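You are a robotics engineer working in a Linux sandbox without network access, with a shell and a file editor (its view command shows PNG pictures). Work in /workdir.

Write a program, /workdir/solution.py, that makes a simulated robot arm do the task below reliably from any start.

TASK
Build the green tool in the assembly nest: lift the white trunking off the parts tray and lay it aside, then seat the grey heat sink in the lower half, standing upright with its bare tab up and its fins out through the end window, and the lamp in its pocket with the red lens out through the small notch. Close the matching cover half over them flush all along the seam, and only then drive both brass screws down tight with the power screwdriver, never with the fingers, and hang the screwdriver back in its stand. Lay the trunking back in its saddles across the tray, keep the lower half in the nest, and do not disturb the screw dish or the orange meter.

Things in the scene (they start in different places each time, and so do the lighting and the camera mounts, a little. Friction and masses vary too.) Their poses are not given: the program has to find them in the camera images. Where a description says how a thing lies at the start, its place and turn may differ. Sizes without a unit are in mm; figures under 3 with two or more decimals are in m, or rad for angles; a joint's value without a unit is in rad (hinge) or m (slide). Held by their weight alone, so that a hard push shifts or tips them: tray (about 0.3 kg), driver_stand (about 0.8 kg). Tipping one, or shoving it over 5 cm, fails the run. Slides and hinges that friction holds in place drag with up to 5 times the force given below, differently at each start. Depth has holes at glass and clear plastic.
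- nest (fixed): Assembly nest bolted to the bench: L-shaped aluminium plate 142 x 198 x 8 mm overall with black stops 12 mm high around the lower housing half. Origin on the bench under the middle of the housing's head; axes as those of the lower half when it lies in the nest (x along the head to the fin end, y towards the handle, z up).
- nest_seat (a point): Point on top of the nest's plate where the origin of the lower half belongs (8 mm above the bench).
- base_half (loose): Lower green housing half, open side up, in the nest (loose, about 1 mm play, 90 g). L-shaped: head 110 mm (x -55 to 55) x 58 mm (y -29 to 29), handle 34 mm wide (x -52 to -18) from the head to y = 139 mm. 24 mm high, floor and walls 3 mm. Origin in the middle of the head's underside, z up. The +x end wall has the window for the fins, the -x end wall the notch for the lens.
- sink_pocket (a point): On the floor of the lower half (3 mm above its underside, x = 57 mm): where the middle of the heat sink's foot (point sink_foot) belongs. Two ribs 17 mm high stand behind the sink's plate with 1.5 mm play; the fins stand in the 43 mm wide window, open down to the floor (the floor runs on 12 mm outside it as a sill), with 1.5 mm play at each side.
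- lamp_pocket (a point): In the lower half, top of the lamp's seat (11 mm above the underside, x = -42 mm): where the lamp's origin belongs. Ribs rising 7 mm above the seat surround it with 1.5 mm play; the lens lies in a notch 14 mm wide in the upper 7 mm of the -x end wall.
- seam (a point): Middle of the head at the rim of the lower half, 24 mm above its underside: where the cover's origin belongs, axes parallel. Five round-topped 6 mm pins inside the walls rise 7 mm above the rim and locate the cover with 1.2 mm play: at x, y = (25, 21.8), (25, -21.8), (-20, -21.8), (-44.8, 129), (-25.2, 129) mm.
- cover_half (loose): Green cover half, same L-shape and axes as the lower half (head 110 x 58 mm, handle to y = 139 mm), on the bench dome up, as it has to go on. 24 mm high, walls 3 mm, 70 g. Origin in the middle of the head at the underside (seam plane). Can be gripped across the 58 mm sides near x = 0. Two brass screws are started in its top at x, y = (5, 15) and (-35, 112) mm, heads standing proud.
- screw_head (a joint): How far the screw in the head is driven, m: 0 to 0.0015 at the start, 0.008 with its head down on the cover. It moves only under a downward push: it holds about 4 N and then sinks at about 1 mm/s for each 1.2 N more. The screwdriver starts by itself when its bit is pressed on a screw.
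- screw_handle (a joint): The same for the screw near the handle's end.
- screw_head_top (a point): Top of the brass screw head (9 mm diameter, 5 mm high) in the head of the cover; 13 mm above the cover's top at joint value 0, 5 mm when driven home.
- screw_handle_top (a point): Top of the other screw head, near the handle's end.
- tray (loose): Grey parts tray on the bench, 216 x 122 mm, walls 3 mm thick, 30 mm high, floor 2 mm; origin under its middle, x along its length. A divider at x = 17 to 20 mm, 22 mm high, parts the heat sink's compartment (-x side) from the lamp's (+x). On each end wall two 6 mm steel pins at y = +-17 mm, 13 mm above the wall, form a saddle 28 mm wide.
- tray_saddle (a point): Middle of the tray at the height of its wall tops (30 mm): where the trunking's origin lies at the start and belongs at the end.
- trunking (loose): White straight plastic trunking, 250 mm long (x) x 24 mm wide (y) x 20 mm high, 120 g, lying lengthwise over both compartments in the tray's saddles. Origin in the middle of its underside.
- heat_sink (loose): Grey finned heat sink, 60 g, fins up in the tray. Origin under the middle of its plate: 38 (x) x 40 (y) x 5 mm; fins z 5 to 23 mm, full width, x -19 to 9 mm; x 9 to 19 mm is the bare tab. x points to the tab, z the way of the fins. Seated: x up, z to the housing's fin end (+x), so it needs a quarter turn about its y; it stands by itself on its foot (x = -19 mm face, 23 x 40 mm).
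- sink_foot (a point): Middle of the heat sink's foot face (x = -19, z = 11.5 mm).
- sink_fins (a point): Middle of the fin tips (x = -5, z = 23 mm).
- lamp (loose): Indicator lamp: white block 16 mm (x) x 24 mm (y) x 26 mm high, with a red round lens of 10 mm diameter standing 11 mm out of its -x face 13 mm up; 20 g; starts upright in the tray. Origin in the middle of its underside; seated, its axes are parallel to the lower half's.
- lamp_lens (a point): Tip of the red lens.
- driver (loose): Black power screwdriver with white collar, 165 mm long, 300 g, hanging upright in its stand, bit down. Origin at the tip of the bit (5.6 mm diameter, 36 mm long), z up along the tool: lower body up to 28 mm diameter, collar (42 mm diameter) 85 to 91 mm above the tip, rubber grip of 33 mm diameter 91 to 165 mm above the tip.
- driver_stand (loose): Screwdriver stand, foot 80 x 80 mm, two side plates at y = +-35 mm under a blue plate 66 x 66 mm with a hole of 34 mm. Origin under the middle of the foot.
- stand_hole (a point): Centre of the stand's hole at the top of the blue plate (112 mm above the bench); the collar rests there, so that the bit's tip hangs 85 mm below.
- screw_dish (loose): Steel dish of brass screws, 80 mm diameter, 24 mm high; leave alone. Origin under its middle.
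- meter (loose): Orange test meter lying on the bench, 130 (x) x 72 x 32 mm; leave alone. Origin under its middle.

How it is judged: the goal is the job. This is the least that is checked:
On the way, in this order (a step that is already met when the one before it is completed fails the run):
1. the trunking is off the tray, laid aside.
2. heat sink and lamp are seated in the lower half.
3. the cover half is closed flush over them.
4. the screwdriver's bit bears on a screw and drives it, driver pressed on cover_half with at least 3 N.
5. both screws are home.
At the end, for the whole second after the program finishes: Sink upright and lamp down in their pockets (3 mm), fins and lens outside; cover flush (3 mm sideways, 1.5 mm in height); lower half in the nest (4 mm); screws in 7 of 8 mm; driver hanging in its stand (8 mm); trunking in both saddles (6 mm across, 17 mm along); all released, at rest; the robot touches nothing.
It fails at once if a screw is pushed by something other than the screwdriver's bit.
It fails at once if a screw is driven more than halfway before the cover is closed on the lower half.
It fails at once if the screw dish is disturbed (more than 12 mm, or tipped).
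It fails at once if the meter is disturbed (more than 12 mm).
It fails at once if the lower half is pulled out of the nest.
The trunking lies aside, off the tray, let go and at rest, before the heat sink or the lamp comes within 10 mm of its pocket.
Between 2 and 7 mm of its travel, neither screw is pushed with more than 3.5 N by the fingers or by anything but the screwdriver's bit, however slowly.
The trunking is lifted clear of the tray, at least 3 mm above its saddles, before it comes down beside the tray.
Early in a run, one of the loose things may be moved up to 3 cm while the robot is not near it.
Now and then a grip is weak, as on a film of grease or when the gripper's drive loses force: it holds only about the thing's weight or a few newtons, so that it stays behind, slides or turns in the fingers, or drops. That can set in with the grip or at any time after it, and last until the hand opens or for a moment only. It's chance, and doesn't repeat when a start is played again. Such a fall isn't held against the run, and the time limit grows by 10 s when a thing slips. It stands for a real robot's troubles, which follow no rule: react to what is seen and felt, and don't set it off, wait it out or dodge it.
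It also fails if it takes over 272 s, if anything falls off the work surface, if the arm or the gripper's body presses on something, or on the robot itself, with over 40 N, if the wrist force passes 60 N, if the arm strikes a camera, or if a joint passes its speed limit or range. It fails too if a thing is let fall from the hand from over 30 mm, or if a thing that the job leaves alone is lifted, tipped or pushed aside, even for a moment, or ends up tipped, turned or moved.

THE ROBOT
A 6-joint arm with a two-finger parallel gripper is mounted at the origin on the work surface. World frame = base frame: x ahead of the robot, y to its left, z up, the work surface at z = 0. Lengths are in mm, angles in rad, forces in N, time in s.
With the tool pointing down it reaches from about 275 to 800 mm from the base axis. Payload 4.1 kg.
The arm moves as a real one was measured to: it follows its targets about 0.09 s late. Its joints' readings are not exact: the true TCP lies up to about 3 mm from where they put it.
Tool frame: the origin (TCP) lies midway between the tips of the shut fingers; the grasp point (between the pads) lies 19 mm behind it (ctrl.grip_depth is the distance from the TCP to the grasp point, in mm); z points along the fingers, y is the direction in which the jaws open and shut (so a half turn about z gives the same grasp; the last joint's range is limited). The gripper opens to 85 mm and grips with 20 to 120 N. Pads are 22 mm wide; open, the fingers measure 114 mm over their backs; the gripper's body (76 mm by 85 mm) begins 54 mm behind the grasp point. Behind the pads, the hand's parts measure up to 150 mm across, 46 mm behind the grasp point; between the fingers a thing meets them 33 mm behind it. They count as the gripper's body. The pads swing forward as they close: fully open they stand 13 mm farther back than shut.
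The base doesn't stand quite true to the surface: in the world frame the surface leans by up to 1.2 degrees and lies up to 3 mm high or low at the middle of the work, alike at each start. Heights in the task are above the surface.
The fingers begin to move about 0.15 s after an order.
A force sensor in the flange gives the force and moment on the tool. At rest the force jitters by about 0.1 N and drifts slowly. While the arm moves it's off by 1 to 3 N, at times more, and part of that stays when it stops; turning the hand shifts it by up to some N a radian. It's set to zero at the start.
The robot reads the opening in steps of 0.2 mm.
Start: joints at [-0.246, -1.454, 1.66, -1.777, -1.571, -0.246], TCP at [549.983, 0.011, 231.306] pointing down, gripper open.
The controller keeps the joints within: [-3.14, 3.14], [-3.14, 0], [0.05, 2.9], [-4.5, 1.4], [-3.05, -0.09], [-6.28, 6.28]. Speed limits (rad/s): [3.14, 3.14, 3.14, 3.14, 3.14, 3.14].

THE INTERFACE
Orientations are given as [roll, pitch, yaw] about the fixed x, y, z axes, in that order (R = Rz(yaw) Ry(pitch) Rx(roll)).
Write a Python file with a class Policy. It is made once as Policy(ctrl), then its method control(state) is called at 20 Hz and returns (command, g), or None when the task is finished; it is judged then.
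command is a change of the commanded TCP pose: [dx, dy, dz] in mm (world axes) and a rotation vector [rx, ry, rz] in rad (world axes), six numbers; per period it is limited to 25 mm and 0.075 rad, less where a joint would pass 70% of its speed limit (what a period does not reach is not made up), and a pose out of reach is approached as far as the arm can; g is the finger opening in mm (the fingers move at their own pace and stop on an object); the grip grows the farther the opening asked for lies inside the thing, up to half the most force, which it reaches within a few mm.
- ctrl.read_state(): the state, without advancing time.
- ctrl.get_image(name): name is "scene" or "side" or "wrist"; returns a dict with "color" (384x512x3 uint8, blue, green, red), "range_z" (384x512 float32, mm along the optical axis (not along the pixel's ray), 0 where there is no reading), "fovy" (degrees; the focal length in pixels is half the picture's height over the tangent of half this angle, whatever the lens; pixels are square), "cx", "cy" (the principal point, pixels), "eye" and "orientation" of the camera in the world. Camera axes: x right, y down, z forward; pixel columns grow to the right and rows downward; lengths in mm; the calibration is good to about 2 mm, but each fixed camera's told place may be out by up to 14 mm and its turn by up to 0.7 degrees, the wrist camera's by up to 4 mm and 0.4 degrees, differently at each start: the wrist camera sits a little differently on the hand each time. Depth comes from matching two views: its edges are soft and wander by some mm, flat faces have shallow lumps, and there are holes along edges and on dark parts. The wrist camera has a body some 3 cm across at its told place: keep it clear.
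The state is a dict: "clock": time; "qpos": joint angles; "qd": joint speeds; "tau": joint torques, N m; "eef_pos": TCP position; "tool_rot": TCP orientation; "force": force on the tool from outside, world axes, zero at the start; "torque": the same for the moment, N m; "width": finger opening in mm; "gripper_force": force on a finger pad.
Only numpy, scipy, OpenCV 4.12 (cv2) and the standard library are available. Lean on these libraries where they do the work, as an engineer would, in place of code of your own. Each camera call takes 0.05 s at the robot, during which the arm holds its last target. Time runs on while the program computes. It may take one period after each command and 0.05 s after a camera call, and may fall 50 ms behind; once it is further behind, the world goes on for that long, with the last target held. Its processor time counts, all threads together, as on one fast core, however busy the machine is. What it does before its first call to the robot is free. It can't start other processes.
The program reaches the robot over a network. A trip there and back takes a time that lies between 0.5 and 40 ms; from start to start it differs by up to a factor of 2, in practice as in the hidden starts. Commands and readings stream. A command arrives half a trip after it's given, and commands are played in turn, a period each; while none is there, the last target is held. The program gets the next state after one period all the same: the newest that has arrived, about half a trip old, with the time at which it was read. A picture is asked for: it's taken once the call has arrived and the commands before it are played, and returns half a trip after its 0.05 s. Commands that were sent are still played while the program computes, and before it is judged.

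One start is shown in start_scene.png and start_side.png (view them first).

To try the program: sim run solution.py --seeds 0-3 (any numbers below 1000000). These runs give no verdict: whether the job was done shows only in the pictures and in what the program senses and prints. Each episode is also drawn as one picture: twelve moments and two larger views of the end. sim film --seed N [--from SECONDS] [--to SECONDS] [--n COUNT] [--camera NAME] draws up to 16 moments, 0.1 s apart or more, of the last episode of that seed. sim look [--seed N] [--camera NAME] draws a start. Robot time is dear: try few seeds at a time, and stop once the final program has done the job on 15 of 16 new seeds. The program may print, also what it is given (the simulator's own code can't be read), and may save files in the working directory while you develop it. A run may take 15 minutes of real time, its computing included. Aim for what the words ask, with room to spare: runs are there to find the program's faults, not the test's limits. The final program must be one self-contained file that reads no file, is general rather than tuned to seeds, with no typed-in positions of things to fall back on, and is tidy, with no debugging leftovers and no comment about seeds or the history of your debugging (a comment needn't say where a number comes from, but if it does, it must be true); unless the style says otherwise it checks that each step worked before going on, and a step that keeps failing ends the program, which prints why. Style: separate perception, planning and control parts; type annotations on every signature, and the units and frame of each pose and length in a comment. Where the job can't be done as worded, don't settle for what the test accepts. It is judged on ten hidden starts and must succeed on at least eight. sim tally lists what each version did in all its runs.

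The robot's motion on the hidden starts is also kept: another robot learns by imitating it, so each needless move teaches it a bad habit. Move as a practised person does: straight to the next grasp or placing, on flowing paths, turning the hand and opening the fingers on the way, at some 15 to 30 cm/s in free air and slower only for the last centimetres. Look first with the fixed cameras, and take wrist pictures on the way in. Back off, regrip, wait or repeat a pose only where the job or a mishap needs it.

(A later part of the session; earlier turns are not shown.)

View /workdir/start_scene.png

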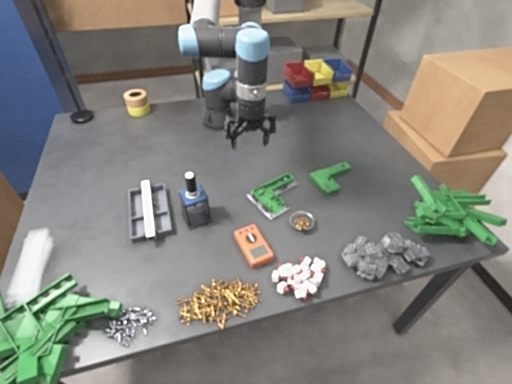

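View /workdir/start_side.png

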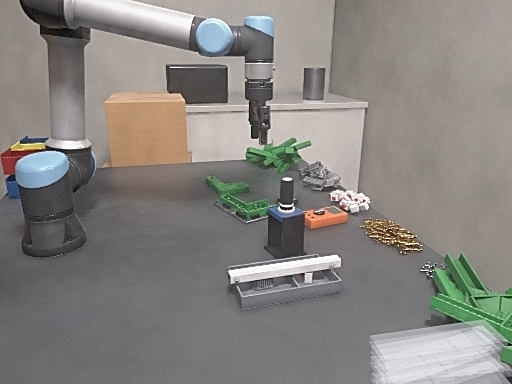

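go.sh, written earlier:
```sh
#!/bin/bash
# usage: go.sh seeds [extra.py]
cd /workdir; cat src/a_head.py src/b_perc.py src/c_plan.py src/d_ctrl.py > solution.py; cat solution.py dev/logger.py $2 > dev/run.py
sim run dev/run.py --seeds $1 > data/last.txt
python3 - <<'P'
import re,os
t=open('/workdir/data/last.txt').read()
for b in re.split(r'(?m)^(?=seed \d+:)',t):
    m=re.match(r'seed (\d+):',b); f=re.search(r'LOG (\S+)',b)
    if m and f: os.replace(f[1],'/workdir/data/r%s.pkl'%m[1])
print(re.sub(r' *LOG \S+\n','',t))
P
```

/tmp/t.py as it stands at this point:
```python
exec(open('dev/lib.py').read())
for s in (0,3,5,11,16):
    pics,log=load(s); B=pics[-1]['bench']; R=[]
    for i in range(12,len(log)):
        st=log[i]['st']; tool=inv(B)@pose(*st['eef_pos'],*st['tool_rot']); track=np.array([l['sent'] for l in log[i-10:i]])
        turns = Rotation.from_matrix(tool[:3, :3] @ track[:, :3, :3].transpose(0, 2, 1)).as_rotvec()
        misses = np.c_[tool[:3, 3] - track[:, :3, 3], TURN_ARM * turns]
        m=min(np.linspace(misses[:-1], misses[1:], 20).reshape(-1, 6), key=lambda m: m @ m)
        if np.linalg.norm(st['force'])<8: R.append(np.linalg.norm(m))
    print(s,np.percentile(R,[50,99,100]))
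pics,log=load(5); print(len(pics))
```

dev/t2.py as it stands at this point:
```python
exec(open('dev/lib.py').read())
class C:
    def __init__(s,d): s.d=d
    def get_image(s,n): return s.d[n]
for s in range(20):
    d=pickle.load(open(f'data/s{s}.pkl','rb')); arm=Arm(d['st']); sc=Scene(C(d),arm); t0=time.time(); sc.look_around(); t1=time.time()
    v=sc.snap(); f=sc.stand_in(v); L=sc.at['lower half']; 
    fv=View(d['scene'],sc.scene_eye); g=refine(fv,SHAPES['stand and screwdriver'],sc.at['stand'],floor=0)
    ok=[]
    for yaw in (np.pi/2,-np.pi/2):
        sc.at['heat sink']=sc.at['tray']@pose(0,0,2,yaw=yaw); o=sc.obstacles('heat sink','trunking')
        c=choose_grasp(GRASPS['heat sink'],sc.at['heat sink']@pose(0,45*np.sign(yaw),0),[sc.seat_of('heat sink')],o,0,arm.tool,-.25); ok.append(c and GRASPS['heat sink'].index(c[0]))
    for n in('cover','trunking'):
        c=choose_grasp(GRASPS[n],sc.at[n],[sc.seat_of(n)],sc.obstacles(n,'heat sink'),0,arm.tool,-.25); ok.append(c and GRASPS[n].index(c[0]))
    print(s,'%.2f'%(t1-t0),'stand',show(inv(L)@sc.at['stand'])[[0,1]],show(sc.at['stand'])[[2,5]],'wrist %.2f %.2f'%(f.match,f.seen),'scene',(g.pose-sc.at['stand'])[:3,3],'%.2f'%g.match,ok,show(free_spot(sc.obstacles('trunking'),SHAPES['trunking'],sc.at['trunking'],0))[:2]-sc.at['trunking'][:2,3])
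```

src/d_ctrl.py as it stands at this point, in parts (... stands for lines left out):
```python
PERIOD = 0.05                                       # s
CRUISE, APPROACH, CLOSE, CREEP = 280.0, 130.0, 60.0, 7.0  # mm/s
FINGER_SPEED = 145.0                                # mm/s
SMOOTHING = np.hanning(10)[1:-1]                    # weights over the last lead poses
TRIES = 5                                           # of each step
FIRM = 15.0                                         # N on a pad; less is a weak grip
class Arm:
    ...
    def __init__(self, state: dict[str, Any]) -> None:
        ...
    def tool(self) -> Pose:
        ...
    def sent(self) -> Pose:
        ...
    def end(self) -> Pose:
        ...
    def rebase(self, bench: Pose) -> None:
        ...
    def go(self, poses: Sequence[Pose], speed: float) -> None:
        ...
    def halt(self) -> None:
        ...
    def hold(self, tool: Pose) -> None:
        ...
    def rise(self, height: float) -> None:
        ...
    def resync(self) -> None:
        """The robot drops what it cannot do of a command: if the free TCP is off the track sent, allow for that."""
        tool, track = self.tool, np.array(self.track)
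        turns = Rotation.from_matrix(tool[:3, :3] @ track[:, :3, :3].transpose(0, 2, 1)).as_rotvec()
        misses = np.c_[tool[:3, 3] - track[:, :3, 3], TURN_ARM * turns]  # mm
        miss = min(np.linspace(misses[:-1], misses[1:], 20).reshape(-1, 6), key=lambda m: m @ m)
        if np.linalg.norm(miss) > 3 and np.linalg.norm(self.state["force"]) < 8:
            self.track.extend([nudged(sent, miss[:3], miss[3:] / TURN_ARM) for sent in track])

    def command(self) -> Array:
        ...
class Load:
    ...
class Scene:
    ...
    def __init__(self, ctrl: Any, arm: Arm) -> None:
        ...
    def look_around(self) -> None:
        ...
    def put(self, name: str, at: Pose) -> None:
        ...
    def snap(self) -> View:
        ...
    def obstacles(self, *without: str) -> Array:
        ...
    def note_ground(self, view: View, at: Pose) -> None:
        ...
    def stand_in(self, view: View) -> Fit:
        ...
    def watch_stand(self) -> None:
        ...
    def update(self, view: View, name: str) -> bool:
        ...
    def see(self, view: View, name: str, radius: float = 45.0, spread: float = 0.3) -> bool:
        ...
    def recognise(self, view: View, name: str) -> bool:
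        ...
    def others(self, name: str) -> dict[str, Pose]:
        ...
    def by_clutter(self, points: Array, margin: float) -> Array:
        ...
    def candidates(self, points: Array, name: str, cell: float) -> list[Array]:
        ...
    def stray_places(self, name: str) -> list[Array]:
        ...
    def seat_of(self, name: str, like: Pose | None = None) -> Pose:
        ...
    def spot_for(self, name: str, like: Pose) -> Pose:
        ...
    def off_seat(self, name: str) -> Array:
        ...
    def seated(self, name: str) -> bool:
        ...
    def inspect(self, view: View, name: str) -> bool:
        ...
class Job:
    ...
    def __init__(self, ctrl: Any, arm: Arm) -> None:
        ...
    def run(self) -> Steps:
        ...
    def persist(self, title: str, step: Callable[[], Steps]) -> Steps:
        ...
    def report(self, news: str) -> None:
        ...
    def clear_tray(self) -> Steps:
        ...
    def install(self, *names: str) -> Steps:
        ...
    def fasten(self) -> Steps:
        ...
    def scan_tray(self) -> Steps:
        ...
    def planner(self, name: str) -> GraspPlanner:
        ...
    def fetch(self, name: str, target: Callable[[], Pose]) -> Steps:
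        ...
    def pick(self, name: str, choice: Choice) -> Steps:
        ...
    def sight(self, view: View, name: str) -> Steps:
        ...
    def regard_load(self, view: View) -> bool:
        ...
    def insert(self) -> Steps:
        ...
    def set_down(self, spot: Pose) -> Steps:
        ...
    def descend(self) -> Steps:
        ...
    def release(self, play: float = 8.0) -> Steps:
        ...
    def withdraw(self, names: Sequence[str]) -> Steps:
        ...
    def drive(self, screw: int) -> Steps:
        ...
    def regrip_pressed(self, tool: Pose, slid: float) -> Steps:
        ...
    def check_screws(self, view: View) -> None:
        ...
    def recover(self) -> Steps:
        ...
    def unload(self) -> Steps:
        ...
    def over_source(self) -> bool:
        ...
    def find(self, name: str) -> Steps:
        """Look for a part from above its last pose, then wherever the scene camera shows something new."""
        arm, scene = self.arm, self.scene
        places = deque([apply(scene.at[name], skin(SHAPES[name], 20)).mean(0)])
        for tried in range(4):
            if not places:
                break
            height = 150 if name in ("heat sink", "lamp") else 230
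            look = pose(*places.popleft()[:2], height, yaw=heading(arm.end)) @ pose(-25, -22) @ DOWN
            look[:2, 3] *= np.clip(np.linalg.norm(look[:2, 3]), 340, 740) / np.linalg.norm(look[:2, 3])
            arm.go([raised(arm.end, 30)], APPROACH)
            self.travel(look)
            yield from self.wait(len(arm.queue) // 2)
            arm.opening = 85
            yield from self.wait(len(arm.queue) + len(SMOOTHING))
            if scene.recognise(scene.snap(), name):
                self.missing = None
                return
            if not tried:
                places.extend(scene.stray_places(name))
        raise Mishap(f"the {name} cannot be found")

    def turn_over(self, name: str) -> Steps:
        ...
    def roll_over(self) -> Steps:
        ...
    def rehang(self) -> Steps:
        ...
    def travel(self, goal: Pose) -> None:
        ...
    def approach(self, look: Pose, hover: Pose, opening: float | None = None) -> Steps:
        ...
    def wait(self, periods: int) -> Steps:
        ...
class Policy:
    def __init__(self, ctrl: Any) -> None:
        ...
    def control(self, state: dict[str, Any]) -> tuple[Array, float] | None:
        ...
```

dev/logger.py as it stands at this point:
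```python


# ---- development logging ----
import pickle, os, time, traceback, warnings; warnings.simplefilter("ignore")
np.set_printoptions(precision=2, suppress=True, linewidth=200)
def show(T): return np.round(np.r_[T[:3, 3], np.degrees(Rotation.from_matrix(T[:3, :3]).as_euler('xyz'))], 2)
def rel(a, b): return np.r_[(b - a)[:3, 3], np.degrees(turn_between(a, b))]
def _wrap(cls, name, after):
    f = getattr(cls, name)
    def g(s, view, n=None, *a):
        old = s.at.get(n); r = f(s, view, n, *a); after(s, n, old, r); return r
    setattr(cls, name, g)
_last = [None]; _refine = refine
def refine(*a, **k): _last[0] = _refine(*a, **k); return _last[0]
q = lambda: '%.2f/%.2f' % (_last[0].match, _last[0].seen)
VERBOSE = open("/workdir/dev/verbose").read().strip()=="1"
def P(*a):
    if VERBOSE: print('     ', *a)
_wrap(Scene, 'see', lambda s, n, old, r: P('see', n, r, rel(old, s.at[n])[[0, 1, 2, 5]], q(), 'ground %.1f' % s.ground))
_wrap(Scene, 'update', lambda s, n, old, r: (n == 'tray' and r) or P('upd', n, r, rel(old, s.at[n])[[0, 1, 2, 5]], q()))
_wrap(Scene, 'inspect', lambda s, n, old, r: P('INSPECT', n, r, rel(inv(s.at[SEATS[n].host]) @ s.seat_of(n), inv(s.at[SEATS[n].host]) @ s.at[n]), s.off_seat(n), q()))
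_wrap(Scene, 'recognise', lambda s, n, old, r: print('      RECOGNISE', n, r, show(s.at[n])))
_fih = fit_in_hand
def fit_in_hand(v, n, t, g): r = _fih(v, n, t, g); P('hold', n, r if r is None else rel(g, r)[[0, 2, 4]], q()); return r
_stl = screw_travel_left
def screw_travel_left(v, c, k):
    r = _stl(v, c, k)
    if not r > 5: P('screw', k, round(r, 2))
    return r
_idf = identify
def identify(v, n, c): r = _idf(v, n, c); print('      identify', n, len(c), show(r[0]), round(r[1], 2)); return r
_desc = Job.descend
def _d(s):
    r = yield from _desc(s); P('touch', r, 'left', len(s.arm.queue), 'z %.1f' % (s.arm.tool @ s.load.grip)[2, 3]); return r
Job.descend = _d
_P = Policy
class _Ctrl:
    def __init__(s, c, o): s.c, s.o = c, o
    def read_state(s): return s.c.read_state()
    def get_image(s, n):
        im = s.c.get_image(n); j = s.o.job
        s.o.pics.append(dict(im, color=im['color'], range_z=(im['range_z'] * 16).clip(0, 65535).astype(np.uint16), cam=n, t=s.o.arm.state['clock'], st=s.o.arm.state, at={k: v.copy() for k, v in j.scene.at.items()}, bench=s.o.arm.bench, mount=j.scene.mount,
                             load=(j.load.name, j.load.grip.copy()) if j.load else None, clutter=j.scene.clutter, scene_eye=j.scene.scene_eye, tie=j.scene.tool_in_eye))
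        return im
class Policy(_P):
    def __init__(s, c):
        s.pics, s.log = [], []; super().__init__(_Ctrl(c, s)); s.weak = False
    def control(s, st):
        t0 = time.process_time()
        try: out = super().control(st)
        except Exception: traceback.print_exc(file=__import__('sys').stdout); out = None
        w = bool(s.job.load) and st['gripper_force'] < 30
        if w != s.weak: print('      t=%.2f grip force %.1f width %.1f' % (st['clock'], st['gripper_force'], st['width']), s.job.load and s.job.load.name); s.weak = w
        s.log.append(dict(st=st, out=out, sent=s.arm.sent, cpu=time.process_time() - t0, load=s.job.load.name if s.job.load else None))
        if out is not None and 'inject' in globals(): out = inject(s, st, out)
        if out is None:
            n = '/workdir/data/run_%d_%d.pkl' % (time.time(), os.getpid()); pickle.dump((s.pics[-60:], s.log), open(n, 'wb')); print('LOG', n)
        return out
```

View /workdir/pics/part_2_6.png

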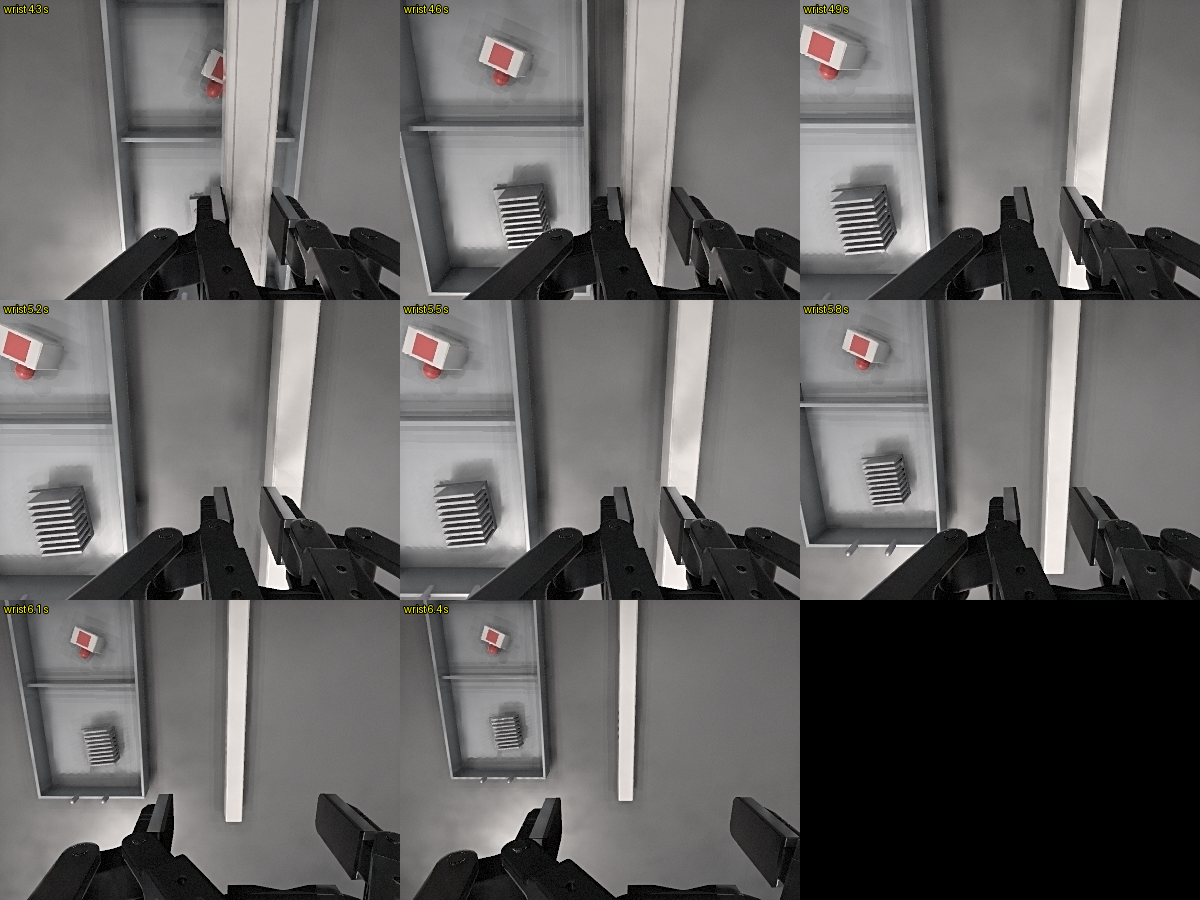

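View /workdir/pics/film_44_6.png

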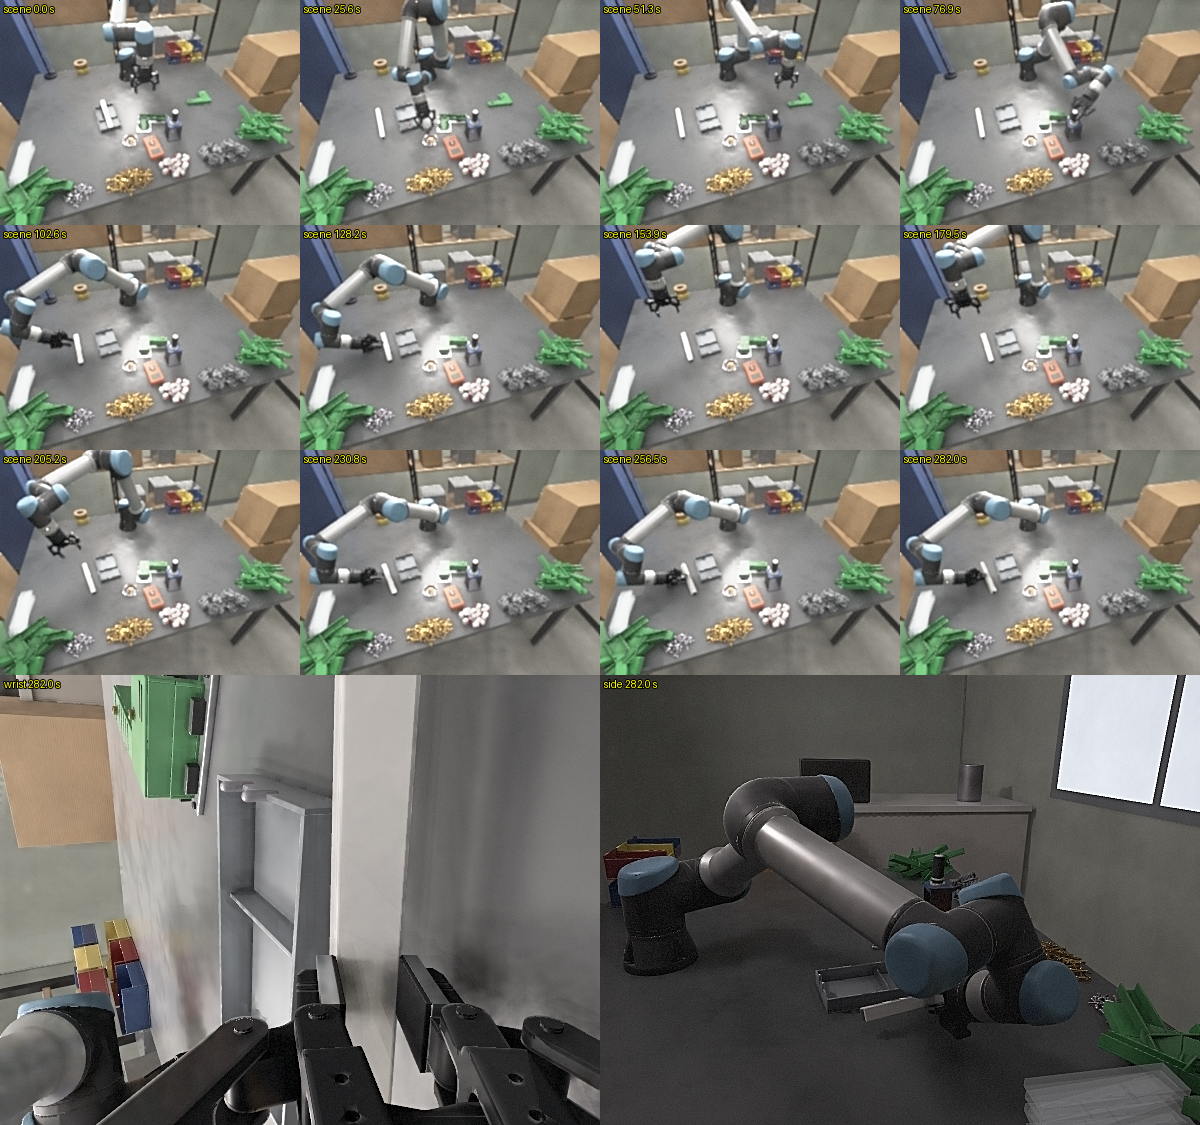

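```bash
cd /workdir && cat > /tmp/t.py <<'E'
exec(open('dev/lib.py').read())
for s in range(0,20,3):
    d=pickle.load(open(f'data/s{s}.pkl','rb')); print(np.array(d['scene']['eye']),np.array(d['side']['eye']))
E
python3 /tmp/t.py
```

```text
[1259.79 -186.57  810.01] [  286.11 -1045.43   443.95]
[1278.19 -187.38  789.53] [  265.52 -1013.96   448.94]
[1263.55 -187.27  801.84] [  283.19 -1036.09   463.9 ]
[1262.18 -174.86  779.04] [  297.91 -1026.55   464.07]
[1264.13 -174.28  798.64] [  266.75 -1023.68   483.91]
[1258.78 -209.53  772.65] [  280.6  -1029.75   476.12]
[1271.82 -180.26  768.48] [  272.19 -1031.14   481.68]
```

```bash
cd /workdir && cat > /tmp/e7.py <<'E'
exec(open('dev/ed.py').read())
d=F('d_ctrl.py')
d.r("np.linalg.norm(miss) > 3 and","np.linalg.norm(miss) > 2.5 and")
d.r('''            look[:2, 3] *= np.clip(''','''            if name == "trunking":  # from aside, to see which face is its lid
                look = min((look @ pose(30, 140 * side) for side in SIDES), key=lambda tool: abs(np.hypot(*tool[:2, 3]) - 500))
            look[:2, 3] *= np.clip(''')
t=open('/workdir/dev/logger.py').read()
t=t.replace("""        if out is None:
            n = '/workdir/data/run_%d_%d.pkl' % (time.time(), os.getpid()); pickle.dump((s.pics[-60:], s.log), open(n, 'wb')); print('LOG', n)
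""","""        if out is None or _dump:
            n = '/workdir/data/run_%d.pkl' % _id; pickle.dump((s.pics[-55:], s.log), open(n, 'wb')); print('LOG', n); _dump.clear()
""")
t=t.replace("_P = Policy","""_dump = []; _id = int(time.time()) % 100000 * 100000 + os.getpid()
_rep = Job.report
def _r(s, news):
    _rep(s, news)
    if news.startswith('mishap'): _dump.append(1)
Job.report = _r
_rs = Arm.resync
def _rsy(s):
    a = s.sent; _rs(s)
    if s.sent is not a: print('      RESYNC t=%.2f' % s.state['clock'], rel(a, s.sent), s.state['qpos'])
Arm.resync = _rsy
_gc = groove_contrast
def groove_contrast(v, b): r = _gc(v, b); print('      grooves', round(r, 1)); return r
_P = Policy""")
open('/workdir/dev/logger.py','w').write(t)
E
python3 /tmp/e7.py; (echo "WANT={'trunking':(0.65,0.9),'screwdriver':(1.3,2.0)}"; cat dev/inject.py) > dev/inj.py; dev/go.sh 6-8 dev/inj.py
```

```text
seed 6: ran (71.53 s, 0.58 s of it while the program computed)
  peaks (forces smoothed over 0.04 s; joint_speed as a share of its limit): {'wrist_N': 47.27, 'joint_speed': 0.51}
  printed:
          INJECT drop trunking t=4.6 [ 460.86 -314.61   63.11]
          t=4.78 grip force 0.0 width 26.2 trunking
      5.0 s  mishap: the trunking slipped out of the fingers
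          t=5.03 grip force 0.0 width 19.0 None
          identify trunking 7896 [ 482.19 -377.4     1.04    1.96    0.   -167.78] 0.75
          grooves 17.3
          RECOGNISE trunking True [ 476.58 -378.01    1.      0.      0.   -167.82]
      6.4 s  done: lay the trunking aside
     16.3 s  done: seat the heat sink
     23.3 s  done: seat the lamp
     34.3 s  done: close the cover
          INJECT drop screwdriver t=39.2 [563.03   2.05 212.4 ]
          t=39.38 grip force 0.0 width 35.0 screwdriver
          t=39.58 grip force 58.5 width 31.8 screwdriver
     41.1 s  mishap: the hand ran into something
     41.2 s  mishap: the hand ran into something
     61.0 s  done: drive the screws and hang the screwdriver
     69.8 s  done: lay the trunking back
seed 7: ran (83.81 s, 1.9 s of it while the program computed)
  peaks (forces smoothed over 0.04 s; joint_speed as a share of its limit): {'wrist_N': 48.54, 'joint_speed': 0.44}
  printed:
          INJECT drop trunking t=5.0 [438.47 420.28  76.3 ]
          t=5.21 grip force 0.0 width 26.2 trunking
      5.8 s  mishap: the trunking slipped out of the fingers
          t=5.77 grip force 0.0 width 19.0 None
          identify trunking 7667 [449.01 542.44  11.85  90.89   0.07  -2.77] 0.76
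          grooves 1.2
          RECOGNISE trunking True [447.02 522.44  11.62 -90.    -0.    -2.77]
      7.3 s  done: lay the trunking aside
     18.1 s  done: seat the heat sink
     26.6 s  done: seat the lamp
          t=31.17 grip force 25.9 width 57.5 cover
          t=31.32 grip force 69.9 width 56.4 cover
     35.8 s  done: close the cover
          INJECT drop screwdriver t=40.3 [480.67 -28.28 214.79]
          t=40.53 grip force 0.0 width 35.4 screwdriver
          t=40.78 grip force 57.8 width 31.8 screwdriver
     42.3 s  mishap: the hand ran into something
     62.1 s  done: drive the screws and hang the screwdriver
          identify trunking 7849 [370.2  535.73  -0.4    1.03  -0.46  42.12] 0.8
          grooves 18.5
          RECOGNISE trunking True [371.36 536.51  -0.57   0.     0.    42.26]
     80.5 s  mishap: the trunking is not properly in its seat
          identify trunking 8062 [ 440.64  362.12   49.69 -179.92   -0.42   -3.41] 0.82
          grooves 21.8
          RECOGNISE trunking True [442.14 362.13  29.51  -0.     0.    -3.26]
     81.7 s  done: lay the trunking back
seed 8: stopped at 41.49 s: the force at the wrist passed 60 N (41.49 s, 0.63 s of it while the program computed)
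  peaks (forces smoothed over 0.04 s; joint_speed as a share of its limit): {'wrist_N': 60.12, 'joint_speed': 0.37}
  printed:
          INJECT drop trunking t=4.8 [ 418.09 -208.71   66.51]
          t=5.03 grip force 0.0 width 26.5 trunking
      5.3 s  mishap: the trunking slipped out of the fingers
          t=5.28 grip force 0.0 width 19.0 None
          identify trunking 8413 [420.42 -95.69  -0.81  -0.88  -0.02 175.68] 0.8
          grooves 0.3
          RECOGNISE trunking True [420.   -95.81  19.17 180.     0.   175.64]
      6.8 s  done: lay the trunking aside
     17.1 s  done: seat the heat sink
     24.6 s  done: seat the lamp
     35.4 s  done: close the cover
          INJECT drop screwdriver t=39.9 [515.87  20.41 218.3 ]
          t=40.12 grip force 0.0 width 35.0 screwdriver
          t=40.32 grip force 58.1 width 31.8 screwdriver
seed 6 drawn, picture: /workdir/pics/film_47_6.png
seed 7 drawn, picture: /workdir/pics/film_47_7.png
seed 8 drawn, picture: /workdir/pics/film_47_8.png
3 run
```

```bash
cd /workdir && cat > /tmp/t.py <<'E'
exec(open('dev/lib.py').read())
for s in (6,7):
    pics,log=load(s); sel=[]
    for i,p in enumerate(pics):
        if p['cam']=='wrist' and p['load'] and p['load'][0]=='screwdriver':
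            v=vw(p); tool=v.eye@p['tie']; g=fit_in_hand(v,'screwdriver',tool,p['load'][1]); f=refine(v,SHAPES['screwdriver'],tool@p['load'][1],(0,2,4),tool)
            print(s,i,'%.1f'%p['t'],show(p['load'][1]),g is not None and show(g),'%.2f %.2f'%(f.match,f.seen)); sel.append(i)
    if s==6: sheet(s,sel=sel[:6],cols=3)
    t0=41.1 if s==6 else 42.3
    for l in log:
        if t0-1.2<l['st']['clock']<t0+.3: print('%.2f'%l['st']['clock'],np.array(l['st']['eef_pos']),np.array(l['st']['force']),l['st']['width'],round(l['st']['gripper_force']))
pics,log=load(7)
for p in pics[-6:]: print(p['t'],p['load'] and p['load'][0],show(p['at']['tray']),show(inv(p['at']['tray'])@p['at']['trunking']))
E
python3 /tmp/t.py
```

View /workdir/pics/v.png

```text
6 21 38.8 [  -0.      0.    116.28 -180.      0.    165.  ] [ -1.68  -0.   116.09 179.8    0.74 165.  ] 0.91 0.87
6 22 41.2 [ -1.69   0.   116.12 179.8    0.74 165.  ] [  -0.03   -0.    121.96 -179.7    -1.11  165.  ] 0.93 0.87
6 23 42.2 [  -0.03    0.    121.99 -179.7    -1.12  165.  ] [  -1.84    0.    122.18 -179.89   -0.4   165.  ] 0.94 0.87
6 26 49.8 [  -0.      0.    116.28 -180.      0.    165.  ] [ -1.41   0.   116.24 179.82   0.68 165.  ] 0.92 0.87
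6 27 53.1 [ -1.41  -0.   116.27 179.82   0.68 165.  ] [ -1.8    0.   116.23 179.77   0.85 165.  ] 0.92 0.87
6 28 56.5 [ -1.8    0.   116.25 179.77   0.84 165.  ] [ -1.59   0.   116.25 179.8    0.74 165.  ] 0.93 0.87
6 29 57.3 [ -1.8    0.   116.25 179.77   0.84 165.  ] [ -1.71   0.   116.31 179.79   0.78 165.  ] 0.95 0.87
39.92 [563.95   2.2  188.04] [-5.41 -6.43 17.25] 31.79 58
39.98 [563.92   2.22 187.65] [-5.54 -6.7  16.57] 31.79 58
40.02 [563.9    2.23 187.27] [-5.5  -6.75 16.08] 31.79 58
40.08 [563.89   2.25 186.92] [-5.3  -6.51 15.92] 31.79 58
40.12 [563.86   2.25 186.54] [-5.08 -6.53 15.77] 31.79 58
40.17 [563.87   2.25 186.21] [-5.43 -6.46 15.77] 31.79 58
40.23 [563.86   2.25 185.88] [-5.72 -6.45 15.44] 31.79 58
40.27 [563.84   2.24 185.55] [-5.58 -6.17 15.45] 31.79 58
40.33 [563.86   2.27 185.2 ] [-5.93 -6.2  17.96] 31.79 58
40.38 [563.98   2.22 185.1 ] [-6.15 -6.25 20.14] 31.79 58
40.42 [564.06   2.21 184.96] [-6.65 -6.36 22.8 ] 31.79 58
40.48 [564.15   2.17 184.85] [-6.77 -6.2  25.07] 31.79 58
40.52 [564.23   2.17 184.73] [-6.84 -6.12 27.61] 31.79 59
40.58 [564.33   2.13 184.63] [-7.02 -6.38 30.4 ] 31.79 59
40.62 [564.4    2.13 184.49] [-7.33 -6.26 32.47] 31.79 59
40.67 [564.5    2.1  184.38] [-7.82 -6.44 35.09] 31.79 59
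40.73 [564.59   2.07 184.26] [-7.68 -6.67 37.32] 31.79 60
40.77 [564.67   2.05 184.14] [-7.89 -6.65 38.92] 31.79 60
40.83 [564.74   2.03 184.04] [-8.06 -6.16 40.82] 31.79 60
40.88 [564.81   2.03 183.96] [-8.33 -6.25 42.53] 31.79 60
40.92 [564.85   2.01 183.87] [-8.5  -6.25 43.77] 31.79 60
40.98 [564.91   1.99 183.8 ] [-8.62 -6.36 44.88] 31.79 60
41.02 [564.94   1.97 183.75] [-8.88 -6.31 45.66] 31.79 61
41.08 [564.98   1.95 183.73] [-8.79 -6.37 46.6 ] 31.79 61
41.12 [565.     1.96 183.68] [-9.03 -6.34 46.83] 31.79 61
41.17 [564.99   1.96 183.78] [-9.07 -6.39 41.58] 31.79 61
41.23 [564.98   1.89 184.57] [-7.87 -6.3  18.3 ] 31.79 58
41.33 [565.61   1.97 185.31] [-2.7  -4.14 10.7 ] 31.79 58
41.38 [565.59   2.01 185.41] [-2.58 -4.23  8.16] 31.79 59
7 22 40.0 [  0.    -0.   116.28 180.     0.   180.  ] [  -1.62   -0.    116.83 -180.      0.69 -180.  ] 0.93 0.86
7 23 42.3 [  -1.62   -0.    116.86 -180.      0.69 -180.  ] [   1.54   -0.    123.06  180.     -2.13 -180.  ] 0.95 0.87
7 24 43.2 [   1.53   -0.    123.09  180.     -2.14 -180.  ] [  -1.61   -0.    123.35  180.     -0.89 -180.  ] 0.94 0.87
7 27 50.8 [  0.    -0.   116.28 180.     0.   180.  ] [  -1.36   -0.    116.73 -180.      0.64 -180.  ] 0.91 0.87
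7 28 54.2 [  -1.36   -0.    116.75 -180.      0.64 -180.  ] [  -1.74   -0.    116.72 -180.      0.79 -180.  ] 0.92 0.87
7 29 57.5 [  -1.74   -0.    116.75  180.      0.79 -180.  ] [  -1.59   -0.    116.78  180.      0.72 -180.  ] 0.93 0.87
7 30 58.3 [  -1.74   -0.    116.75  180.      0.79 -180.  ] [  -1.42    0.    116.76  180.      0.66 -180.  ] 0.93 0.87
41.13 [482.   -28.21 189.17] [-4.91 -0.88 19.15] 31.79 58
41.18 [481.98 -28.18 188.79] [-4.74 -0.72 18.72] 31.79 58
41.23 [481.96 -28.19 188.44] [-4.5  -0.86 18.44] 31.79 58
41.28 [481.95 -28.19 188.07] [-4.55 -0.79 18.02] 31.79 58
41.33 [481.93 -28.17 187.73] [-4.73 -0.45 17.85] 31.79 58
41.38 [481.92 -28.18 187.4 ] [-4.73 -0.47 17.8 ] 31.79 58
41.43 [481.91 -28.17 187.05] [-4.53 -0.52 17.87] 31.79 58
41.48 [481.91 -28.17 186.73] [-4.59 -0.51 17.8 ] 31.79 58
41.53 [481.92 -28.15 186.4 ] [-5.2  -0.31 17.53] 31.79 58
41.58 [481.9  -28.15 186.05] [-5.24 -0.38 17.62] 31.79 58
41.63 [482.01 -28.19 185.89] [-5.15  0.22 22.02] 31.79 58
41.68 [482.1  -28.2  185.73] [-5.23 -0.05 24.55] 31.79 58
41.73 [482.21 -28.25 185.61] [-5.66 -0.05 26.86] 31.79 59
41.78 [482.32 -28.28 185.49] [-6.14  0.08 29.5 ] 31.79 59
41.83 [482.41 -28.31 185.35] [-6.17  0.02 32.53] 31.79 59
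41.88 [482.51 -28.34 185.23] [-5.9   0.28 35.01] 31.79 59
41.93 [482.61 -28.35 185.08] [-6.01  0.29 37.66] 31.79 60
41.98 [482.7  -28.4  184.95] [-6.65  0.25 40.15] 31.79 60
42.03 [482.79 -28.43 184.84] [-6.87  0.05 42.62] 31.79 60
42.08 [482.89 -28.45 184.76] [-7.06  0.03 44.54] 31.79 60
42.13 [482.95 -28.45 184.66] [-7.06  0.12 45.73] 31.79 61
42.18 [483.   -28.5  184.61] [-6.91  0.17 47.1 ] 31.79 61
42.23 [483.03 -28.48 184.54] [-7.21  0.12 47.84] 31.79 61
42.28 [483.06 -28.48 184.52] [-7.71  0.28 48.26] 31.79 61
42.33 [483.05 -28.49 184.67] [-8.13  0.01 39.24] 31.79 61
42.44 [483.29 -28.47 185.84] [-7.59  0.17 15.16] 31.79 58
42.49 [483.29 -28.47 186.06] [-7.1  -0.53 11.05] 31.79 58
42.54 [483.12 -28.44 186.74] [-4.18 -1.75 -2.67] 31.79 59
42.59 [483.03 -28.19 188.76] [-3.52 -2.26 -5.87] 31.79 60
67.975 trunking [441.74 362.47  -1.01   0.     0.    -3.32] [ -1.97 160.17  12.26 -90.     0.     0.57]
72.6333 None [441.74 362.47  -1.01   0.     0.    -3.32] [-79.68 170.77   7.34 -37.29   0.    45.54]
73.875 None [442.33 364.23  -0.71   0.     0.    -3.42] [-81.12 167.74   0.15   0.     0.    45.68]
77.2833 trunking [442.33 364.23  -0.71   0.     0.    -3.42] [-80.65 168.64  -0.12   0.     0.    45.54]
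80.3833 None [441.81 363.07  -1.19   0.     0.    -3.4 ] [ 0.03  0.04 29.8   0.    0.    0.  ]
81.7167 None [441.77 363.44  -0.53   0.     0.    -3.44] [-18.03  -0.54  29.57   0.     0.    -0.08]
```

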